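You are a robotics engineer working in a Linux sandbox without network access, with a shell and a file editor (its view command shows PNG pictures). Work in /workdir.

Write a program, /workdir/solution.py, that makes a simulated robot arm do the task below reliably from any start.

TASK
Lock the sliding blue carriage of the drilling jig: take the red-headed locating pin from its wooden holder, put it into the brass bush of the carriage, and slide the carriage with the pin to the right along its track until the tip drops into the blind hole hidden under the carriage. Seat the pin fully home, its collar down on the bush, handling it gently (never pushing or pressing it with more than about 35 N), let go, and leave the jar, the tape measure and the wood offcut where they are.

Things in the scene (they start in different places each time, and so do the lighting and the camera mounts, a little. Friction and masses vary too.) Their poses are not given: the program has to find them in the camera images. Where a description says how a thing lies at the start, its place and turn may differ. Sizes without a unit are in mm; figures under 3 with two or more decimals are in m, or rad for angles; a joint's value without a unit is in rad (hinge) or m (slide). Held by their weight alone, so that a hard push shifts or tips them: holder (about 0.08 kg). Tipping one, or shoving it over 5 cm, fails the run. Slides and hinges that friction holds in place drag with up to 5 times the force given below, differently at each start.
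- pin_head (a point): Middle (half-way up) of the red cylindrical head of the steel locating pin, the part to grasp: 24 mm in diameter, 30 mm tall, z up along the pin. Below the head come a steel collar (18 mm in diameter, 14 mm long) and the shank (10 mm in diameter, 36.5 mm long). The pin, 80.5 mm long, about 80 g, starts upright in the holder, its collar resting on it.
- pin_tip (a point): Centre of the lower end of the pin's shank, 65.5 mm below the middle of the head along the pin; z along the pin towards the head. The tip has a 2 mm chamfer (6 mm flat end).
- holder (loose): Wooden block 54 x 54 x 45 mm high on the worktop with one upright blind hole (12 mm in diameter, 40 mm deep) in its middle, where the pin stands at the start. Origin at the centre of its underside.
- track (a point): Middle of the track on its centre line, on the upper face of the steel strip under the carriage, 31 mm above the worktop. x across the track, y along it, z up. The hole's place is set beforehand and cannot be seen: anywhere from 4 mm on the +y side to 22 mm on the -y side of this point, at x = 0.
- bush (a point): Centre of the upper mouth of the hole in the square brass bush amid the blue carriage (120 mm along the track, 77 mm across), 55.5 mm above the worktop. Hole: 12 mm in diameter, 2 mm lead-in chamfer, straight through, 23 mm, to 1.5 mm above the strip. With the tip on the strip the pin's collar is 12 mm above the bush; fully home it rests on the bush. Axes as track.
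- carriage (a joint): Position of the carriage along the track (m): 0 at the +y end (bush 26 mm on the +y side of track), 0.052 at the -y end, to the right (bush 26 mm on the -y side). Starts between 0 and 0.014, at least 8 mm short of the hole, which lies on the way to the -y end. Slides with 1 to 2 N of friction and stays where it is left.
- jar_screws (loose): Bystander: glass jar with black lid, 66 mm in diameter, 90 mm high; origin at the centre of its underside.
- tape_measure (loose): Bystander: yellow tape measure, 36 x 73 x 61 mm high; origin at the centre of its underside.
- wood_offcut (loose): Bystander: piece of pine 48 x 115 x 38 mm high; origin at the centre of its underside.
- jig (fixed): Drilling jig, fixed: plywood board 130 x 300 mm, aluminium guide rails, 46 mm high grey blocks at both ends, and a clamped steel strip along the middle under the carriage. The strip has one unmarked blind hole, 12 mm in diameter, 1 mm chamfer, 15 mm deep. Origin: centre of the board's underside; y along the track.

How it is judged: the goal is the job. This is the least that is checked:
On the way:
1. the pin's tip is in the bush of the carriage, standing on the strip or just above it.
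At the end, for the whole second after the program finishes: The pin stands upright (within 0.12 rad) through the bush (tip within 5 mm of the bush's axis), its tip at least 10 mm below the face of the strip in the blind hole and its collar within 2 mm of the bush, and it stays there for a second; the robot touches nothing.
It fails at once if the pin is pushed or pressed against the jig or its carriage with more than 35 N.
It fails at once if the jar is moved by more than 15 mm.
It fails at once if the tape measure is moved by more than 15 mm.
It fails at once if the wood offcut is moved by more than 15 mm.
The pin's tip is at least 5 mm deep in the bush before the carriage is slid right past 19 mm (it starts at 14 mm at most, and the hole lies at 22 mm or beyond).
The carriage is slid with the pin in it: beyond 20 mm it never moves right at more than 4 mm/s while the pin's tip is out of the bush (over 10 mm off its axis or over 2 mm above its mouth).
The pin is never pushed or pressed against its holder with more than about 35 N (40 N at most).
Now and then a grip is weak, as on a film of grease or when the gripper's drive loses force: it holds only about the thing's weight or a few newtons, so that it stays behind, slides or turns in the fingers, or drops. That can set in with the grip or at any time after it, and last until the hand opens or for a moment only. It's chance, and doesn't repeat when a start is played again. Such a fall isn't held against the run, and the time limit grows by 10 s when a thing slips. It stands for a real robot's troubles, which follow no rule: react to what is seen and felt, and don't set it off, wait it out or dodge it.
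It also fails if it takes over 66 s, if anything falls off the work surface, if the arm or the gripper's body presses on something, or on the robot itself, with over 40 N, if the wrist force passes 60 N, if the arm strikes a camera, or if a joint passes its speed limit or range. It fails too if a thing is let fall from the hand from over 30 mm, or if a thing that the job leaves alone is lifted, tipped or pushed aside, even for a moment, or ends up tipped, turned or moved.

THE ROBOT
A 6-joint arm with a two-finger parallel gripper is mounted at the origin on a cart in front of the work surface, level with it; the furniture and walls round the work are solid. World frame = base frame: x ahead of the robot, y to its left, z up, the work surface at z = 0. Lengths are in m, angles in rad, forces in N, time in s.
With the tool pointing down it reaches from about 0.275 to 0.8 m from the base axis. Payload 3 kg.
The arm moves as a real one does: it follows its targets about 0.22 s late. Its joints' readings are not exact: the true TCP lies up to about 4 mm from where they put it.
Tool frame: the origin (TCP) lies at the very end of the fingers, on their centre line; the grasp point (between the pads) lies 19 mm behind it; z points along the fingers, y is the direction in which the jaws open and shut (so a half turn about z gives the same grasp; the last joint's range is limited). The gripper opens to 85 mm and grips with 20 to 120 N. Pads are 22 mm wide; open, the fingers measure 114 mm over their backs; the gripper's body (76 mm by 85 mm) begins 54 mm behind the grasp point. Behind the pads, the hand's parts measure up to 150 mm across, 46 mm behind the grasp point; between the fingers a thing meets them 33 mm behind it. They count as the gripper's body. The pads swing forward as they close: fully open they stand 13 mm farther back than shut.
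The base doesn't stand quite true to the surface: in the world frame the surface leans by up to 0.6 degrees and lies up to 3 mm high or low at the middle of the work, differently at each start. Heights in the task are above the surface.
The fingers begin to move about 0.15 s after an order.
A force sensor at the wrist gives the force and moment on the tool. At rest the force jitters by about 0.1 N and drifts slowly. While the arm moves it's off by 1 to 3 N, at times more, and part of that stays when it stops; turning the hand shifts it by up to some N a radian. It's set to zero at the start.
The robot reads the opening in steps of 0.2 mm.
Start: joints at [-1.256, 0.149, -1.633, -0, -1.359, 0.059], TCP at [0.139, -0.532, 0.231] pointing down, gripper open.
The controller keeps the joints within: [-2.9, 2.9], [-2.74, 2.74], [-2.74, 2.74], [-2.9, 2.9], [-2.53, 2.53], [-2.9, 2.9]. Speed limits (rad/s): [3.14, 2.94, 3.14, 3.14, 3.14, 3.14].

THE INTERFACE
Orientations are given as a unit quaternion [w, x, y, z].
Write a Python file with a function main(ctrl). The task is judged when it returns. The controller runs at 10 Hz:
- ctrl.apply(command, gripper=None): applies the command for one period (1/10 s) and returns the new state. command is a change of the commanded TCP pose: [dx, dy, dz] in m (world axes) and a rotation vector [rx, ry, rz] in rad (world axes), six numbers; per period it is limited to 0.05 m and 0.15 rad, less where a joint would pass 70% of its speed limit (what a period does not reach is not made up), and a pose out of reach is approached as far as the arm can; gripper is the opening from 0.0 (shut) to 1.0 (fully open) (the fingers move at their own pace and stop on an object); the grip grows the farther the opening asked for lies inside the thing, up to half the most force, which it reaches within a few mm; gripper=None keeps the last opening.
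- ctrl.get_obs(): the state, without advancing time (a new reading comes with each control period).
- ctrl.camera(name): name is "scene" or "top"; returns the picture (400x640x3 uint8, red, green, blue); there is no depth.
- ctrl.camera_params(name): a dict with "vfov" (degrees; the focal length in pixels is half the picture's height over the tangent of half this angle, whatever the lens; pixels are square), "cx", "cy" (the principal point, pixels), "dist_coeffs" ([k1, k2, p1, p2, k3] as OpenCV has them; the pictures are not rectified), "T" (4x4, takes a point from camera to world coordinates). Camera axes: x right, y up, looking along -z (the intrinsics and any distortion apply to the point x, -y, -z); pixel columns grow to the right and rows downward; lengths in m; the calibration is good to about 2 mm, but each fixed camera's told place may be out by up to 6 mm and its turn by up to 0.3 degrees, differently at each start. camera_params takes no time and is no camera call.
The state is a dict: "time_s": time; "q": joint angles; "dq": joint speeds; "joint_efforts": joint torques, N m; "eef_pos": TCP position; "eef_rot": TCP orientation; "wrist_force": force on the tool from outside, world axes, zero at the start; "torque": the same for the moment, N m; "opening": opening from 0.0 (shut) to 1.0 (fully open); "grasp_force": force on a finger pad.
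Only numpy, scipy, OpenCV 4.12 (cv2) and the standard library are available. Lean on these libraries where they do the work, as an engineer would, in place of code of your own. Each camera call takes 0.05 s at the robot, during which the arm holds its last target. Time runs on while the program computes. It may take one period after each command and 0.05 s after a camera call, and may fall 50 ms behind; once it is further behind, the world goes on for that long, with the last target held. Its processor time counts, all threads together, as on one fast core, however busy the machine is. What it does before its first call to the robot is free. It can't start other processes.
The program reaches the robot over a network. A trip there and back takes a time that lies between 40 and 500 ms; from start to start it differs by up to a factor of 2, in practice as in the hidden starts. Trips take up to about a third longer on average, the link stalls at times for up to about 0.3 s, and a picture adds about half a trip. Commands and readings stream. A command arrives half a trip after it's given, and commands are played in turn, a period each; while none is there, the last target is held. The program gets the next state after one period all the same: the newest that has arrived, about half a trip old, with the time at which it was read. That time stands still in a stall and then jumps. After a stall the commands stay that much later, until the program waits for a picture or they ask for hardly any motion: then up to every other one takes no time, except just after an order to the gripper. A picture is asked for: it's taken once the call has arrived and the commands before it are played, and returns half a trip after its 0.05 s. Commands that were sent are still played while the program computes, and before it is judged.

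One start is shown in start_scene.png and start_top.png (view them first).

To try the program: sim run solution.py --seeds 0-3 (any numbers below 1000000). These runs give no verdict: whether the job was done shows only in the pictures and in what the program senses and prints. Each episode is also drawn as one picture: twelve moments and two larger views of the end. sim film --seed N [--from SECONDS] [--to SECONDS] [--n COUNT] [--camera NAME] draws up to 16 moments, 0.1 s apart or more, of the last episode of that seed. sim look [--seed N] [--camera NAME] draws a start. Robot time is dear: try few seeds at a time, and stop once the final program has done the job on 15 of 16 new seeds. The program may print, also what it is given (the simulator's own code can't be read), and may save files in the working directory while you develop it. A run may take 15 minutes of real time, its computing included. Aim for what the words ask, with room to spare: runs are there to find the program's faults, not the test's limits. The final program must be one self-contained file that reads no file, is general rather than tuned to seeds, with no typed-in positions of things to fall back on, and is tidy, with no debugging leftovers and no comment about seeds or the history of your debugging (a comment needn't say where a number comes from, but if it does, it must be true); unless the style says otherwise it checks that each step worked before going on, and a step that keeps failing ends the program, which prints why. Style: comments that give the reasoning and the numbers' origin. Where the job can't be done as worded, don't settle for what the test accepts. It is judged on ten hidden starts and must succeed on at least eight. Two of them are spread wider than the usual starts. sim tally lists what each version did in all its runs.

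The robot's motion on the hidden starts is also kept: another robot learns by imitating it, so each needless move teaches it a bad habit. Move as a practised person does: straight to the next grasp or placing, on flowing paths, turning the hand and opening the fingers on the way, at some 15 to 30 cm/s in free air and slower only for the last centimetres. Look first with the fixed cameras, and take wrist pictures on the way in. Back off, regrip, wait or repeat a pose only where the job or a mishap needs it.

View /workdir/start_scene.png

View /workdir/start_top.png

```bash
cd /workdir; ls -la; sim --help; sim run --help; sim look --help; sim film --help; nproc; python3 -c "import cv2,scipy;print(cv2.__version__)"
```

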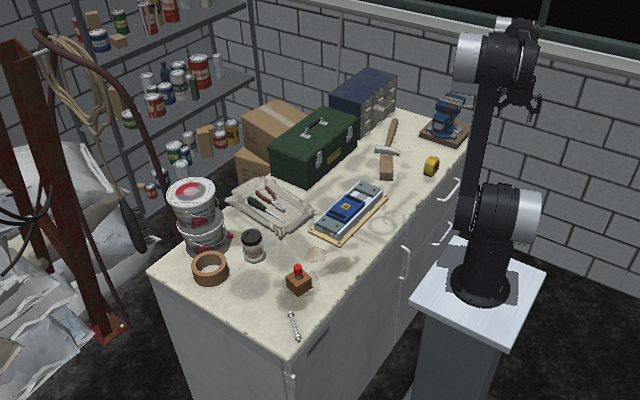

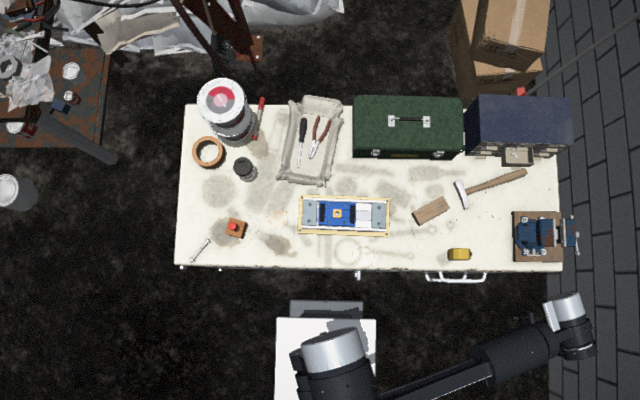

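```text
total 908
drwxr-xr-x  3 agent agent   4096 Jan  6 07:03 .
drwxr-xr-x 23 root  root    4096 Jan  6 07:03 ..
drwxr-xr-x  2 agent agent   4096 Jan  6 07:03 pics
-rw-r--r--  1 agent agent 446645 Jan  1  1970 start_scene.png
-rw-r--r--  1 agent agent 464880 Jan  1  1970 start_top.png
usage: sim [-h] {run,look,film,tally} ...

positional arguments:
  {run,look,film,tally}

options:
  -h, --help            show this help message and exit
usage: sim run [-h] [--seeds SEEDS] [--film] program

positional arguments:
  program

options:
  -h, --help     show this help message and exit
  --seeds SEEDS
  --film
usage: sim look [-h] [--seed SEED] [--camera CAMERA]

options:
  -h, --help       show this help message and exit
  --seed SEED
  --camera CAMERA
usage: sim film [-h] [--seed SEED] [--from START] [--to STOP] [--n N]
                [--camera CAMERA]

options:
  -h, --help       show this help message and exit
  --seed SEED
  --from START
  --to STOP
  --n N
  --camera CAMERA
4
4.12.0
```

```bash
cd /workdir; mkdir -p d; cat > grab.py <<'E'
import numpy as np, pickle, time, os
def main(ctrl):
    o=ctrl.get_obs(); print(o)
    D={'obs':o}
    for n in ('scene','top'):
        D[n+'_p']=ctrl.camera_params(n); print(D[n+'_p'])
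        D[n]=[]
        for k in range(3):
            D[n].append(ctrl.camera(n)); print(ctrl.get_obs()['time_s'])
    k=len(os.listdir('d'))
    pickle.dump(D,open('d/g%d_%d.pkl'%(k,time.time()*1000%1e6),'wb'))
E
sim run grab.py --seeds 0-1; ls d pics; sim tally
```

```text
seed 0: ran (2.63 s)
  peaks (forces smoothed over 0.04 s; joint_speed as a share of its limit): {'wrist_N': 0.04, 'joint_speed': 0.0}
  printed:
    {'time_s': 0.0, 'q': array([-1.25611422e+00,  1.49596033e-01, -1.63351406e+00,  8.57133735e-05,
           -1.35950198e+00,  5.88573766e-02]), 'dq': array([ 0.00080627, -0.00053888, -0.0020283 , -0.00091956, -0.0021493 ,
           -0.00037149]), 'joint_efforts': array([-3.41249204e-02, -2.51717902e+01,  2.54125736e+01, -7.20619590e-01,
            6.61365330e-03,  1.19815343e-02]), 'eef_pos': array([ 0.13911985, -0.53187107,  0.23077002]), 'eef_rot': array([-3.21838940e-04,  7.91525622e-01, -6.11135770e-01, -3.97464438e-04]), 'wrist_force': array([0., 0., 0.]), 'torque': array([-6.11647058e-05, -8.60606952e-04,  5.20590095e-04]), 'grasp_force': 0.0, 'opening': 0.9997189695550351}
    {'vfov': 42.973893420194585, 'cx': 328.06473098723006, 'cy': 199.75656869301338, 'dist_coeffs': array([-0.03062635,  0.        ,  0.        ,  0.        ,  0.        ]), 'T': array([[-0.84529926,  0.33139762, -0.41909997, -0.20493101],
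           [-0.53381767, -0.55691887,  0.63630187,  1.02559397],
           [-0.02253575,  0.76158847,  0.64766901,  1.12960244],
           [ 0.        ,  0.        ,  0.        ,  1.        ]])}
    0.1583
    0.3667
    0.5917
    {'vfov': 46.70588578752793, 'cx': 323.82642607718907, 'cy': 203.8180166398095, 'dist_coeffs': array([-0.10725337,  0.        ,  0.        ,  0.        ,  0.        ]), 'T': array([[ 0.0026207 ,  0.98819089, -0.15320541,  0.29550856],
           [-0.99999032,  0.00204836, -0.00389351,  0.00818183],
           [-0.00353371,  0.15321413,  0.98818669,  1.50428456],
           [ 0.        ,  0.        ,  0.        ,  1.        ]])}
    0.8167
    1.0333
    1.2667
seed 1: ran (3.01 s)
  peaks (forces smoothed over 0.04 s; joint_speed as a share of its limit): {'wrist_N': 0.01, 'joint_speed': 0.0}
  printed:
    {'time_s': 0.0, 'q': array([-1.25610484e+00,  1.49616022e-01, -1.63354102e+00,  6.34714449e-05,
           -1.35949522e+00,  5.89097840e-02]), 'dq': array([-1.42271176e-04,  7.34952458e-04, -2.73991494e-03, -9.85809350e-05,
            4.00723343e-03,  1.82718396e-03]), 'joint_efforts': array([ 2.31155276e-01, -3.46285454e+01,  2.01948891e+01, -6.94863606e-01,
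            3.06890991e-02,  2.78646860e-02]), 'eef_pos': array([ 0.13911513, -0.5318623 ,  0.23074686]), 'eef_rot': array([-3.24167670e-04,  7.91513896e-01, -6.11150940e-01, -4.20201892e-04]), 'wrist_force': array([0., 0., 0.]), 'torque': array([0.00997492, 0.00664957, 0.00375866]), 'grasp_force': 0.0, 'opening': 0.9997189695550351}
    {'vfov': 42.973893420194585, 'cx': 328.06473098723006, 'cy': 199.75656869301338, 'dist_coeffs': array([-0.03062635,  0.        ,  0.        ,  0.        ,  0.        ]), 'T': array([[-0.82333577,  0.36925388, -0.4310102 , -0.17962904],
           [-0.56754744, -0.53184678,  0.62851325,  1.05086651],
           [ 0.00284957,  0.76209617,  0.64745757,  1.12874946],
           [ 0.        ,  0.        ,  0.        ,  1.        ]])}
    0.2
    0.4917
    0.8
    {'vfov': 46.70588578752793, 'cx': 323.82642607718907, 'cy': 203.8180166398095, 'dist_coeffs': array([-0.10725337,  0.        ,  0.        ,  0.        ,  0.        ]), 'T': array([[-0.01912746,  0.99222285, -0.12299575,  0.30742637],
           [-0.99980929, -0.01849732,  0.00626322,  0.006684  ],
           [ 0.00393942,  0.12309209,  0.99238743,  1.49857798],
           [ 0.        ,  0.        ,  0.        ,  1.        ]])}
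    1.0667
    1.3667
    1.6417
2 run
d:
g0_38324.pkl
g1_38893.pkl

pics:
version 1, grab.py: 2 runs, on seeds 0-1; peak wrist force 0 N, highest fall 0 mm, largest shift of a thing to be left alone 0 mm
The program as it stands hasn't run.
```

```bash
cd /workdir; sim look --seed 2; sim look --seed 2 --camera top; sim look --seed 3 --camera top; ls pics; cat > z.py <<'E'
import pickle,glob,cv2,numpy as np
rows=[]
for f in sorted(glob.glob('d/g*.pkl'))[:2]:
    D=pickle.load(open(f,'rb'))
    t=D['top'][0][150:270,200:420,::-1]; s=D['scene'][0][170:310,250:420,::-1]
    t=cv2.resize(t,None,fx=4,fy=4,interpolation=cv2.INTER_CUBIC); s=cv2.resize(s,None,fx=480/140,fy=480/140,interpolation=cv2.INTER_CUBIC)
    rows.append(np.hstack([t,s]))
    print(np.std(D['top'][0].astype(float)-D['top'][1])/1.41)
cv2.imwrite('z.png',np.vstack(rows))
E
python3 z.py
```

View /workdir/z.png

```text
picture: /workdir/pics/look_1.png
picture: /workdir/pics/look_2.png
picture: /workdir/pics/look_3.png
look_1.png
look_2.png
look_3.png
2.978692577093323
3.0740778130212836
```

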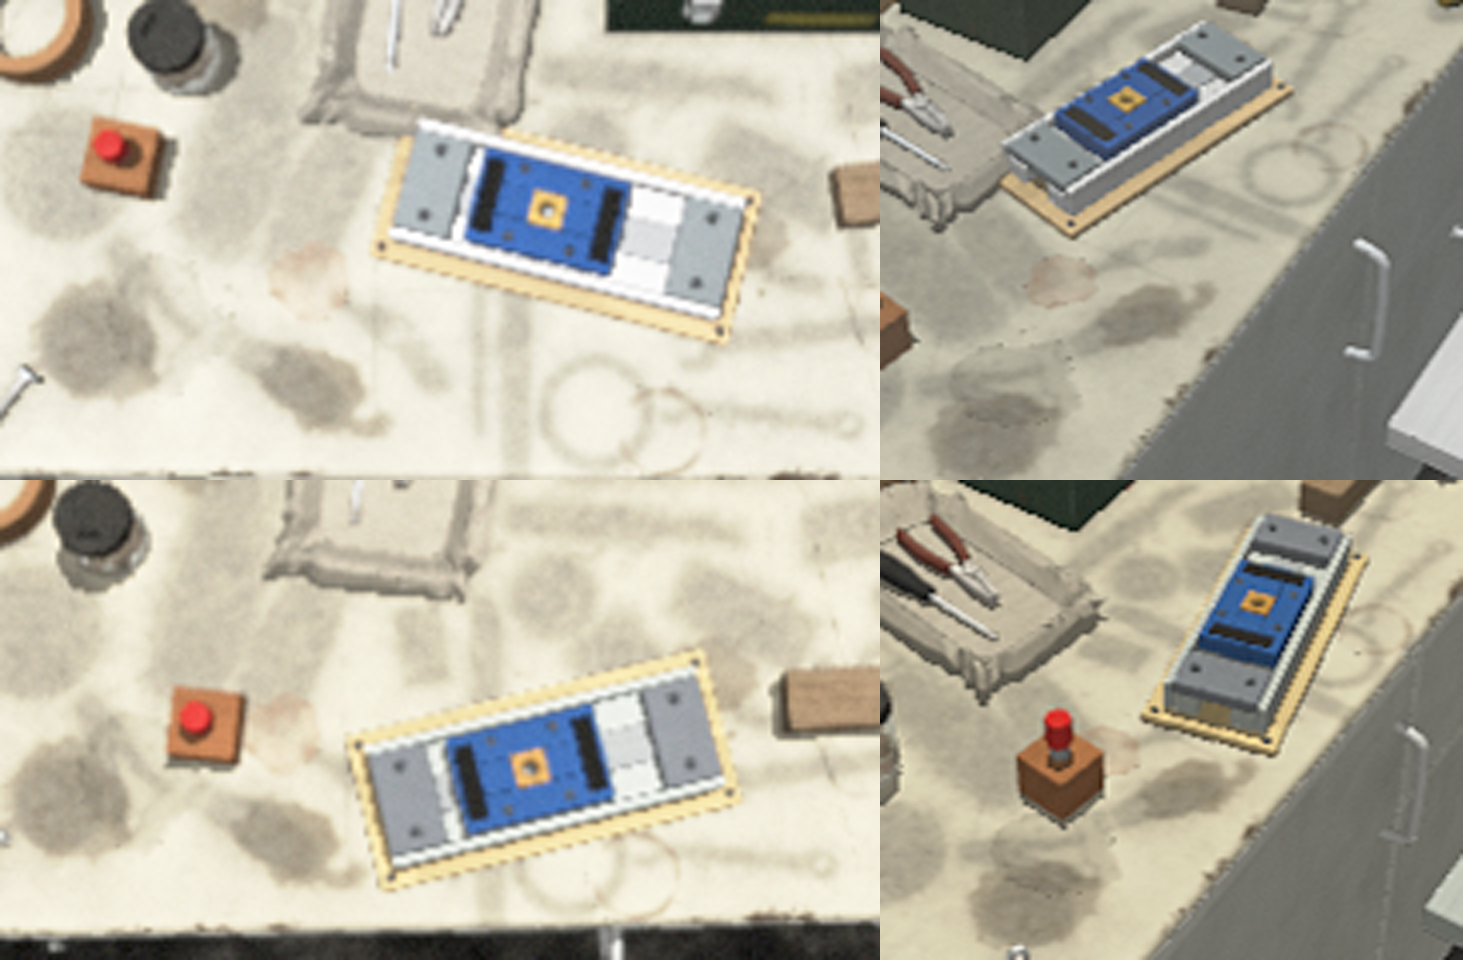

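```bash
cd /workdir; for s in 4 5 6 7 8 9 10 11 12 13; do sim look --seed $s --camera top; sim look --seed $s --camera scene; done >/dev/null; python3 -c "
import cv2,numpy as np
ims=[cv2.imread('pics/look_%d.png'%i) for i in range(4,24)]
print(ims[0].shape)
t=[cv2.resize(i,(640,400))[80:290,160:560] for i in ims[0::2]];s=[cv2.resize(i,(640,400))[130:340,140:500] for i in ims[1::2]]
p=[np.hstack([a,b]) for a,b in zip(t,s)]
cv2.imwrite('z.png',np.hstack([np.vstack(p[:5]),np.vstack(p[5:])]))"
```

View /workdir/z.png

```text
(400, 640, 3)
```

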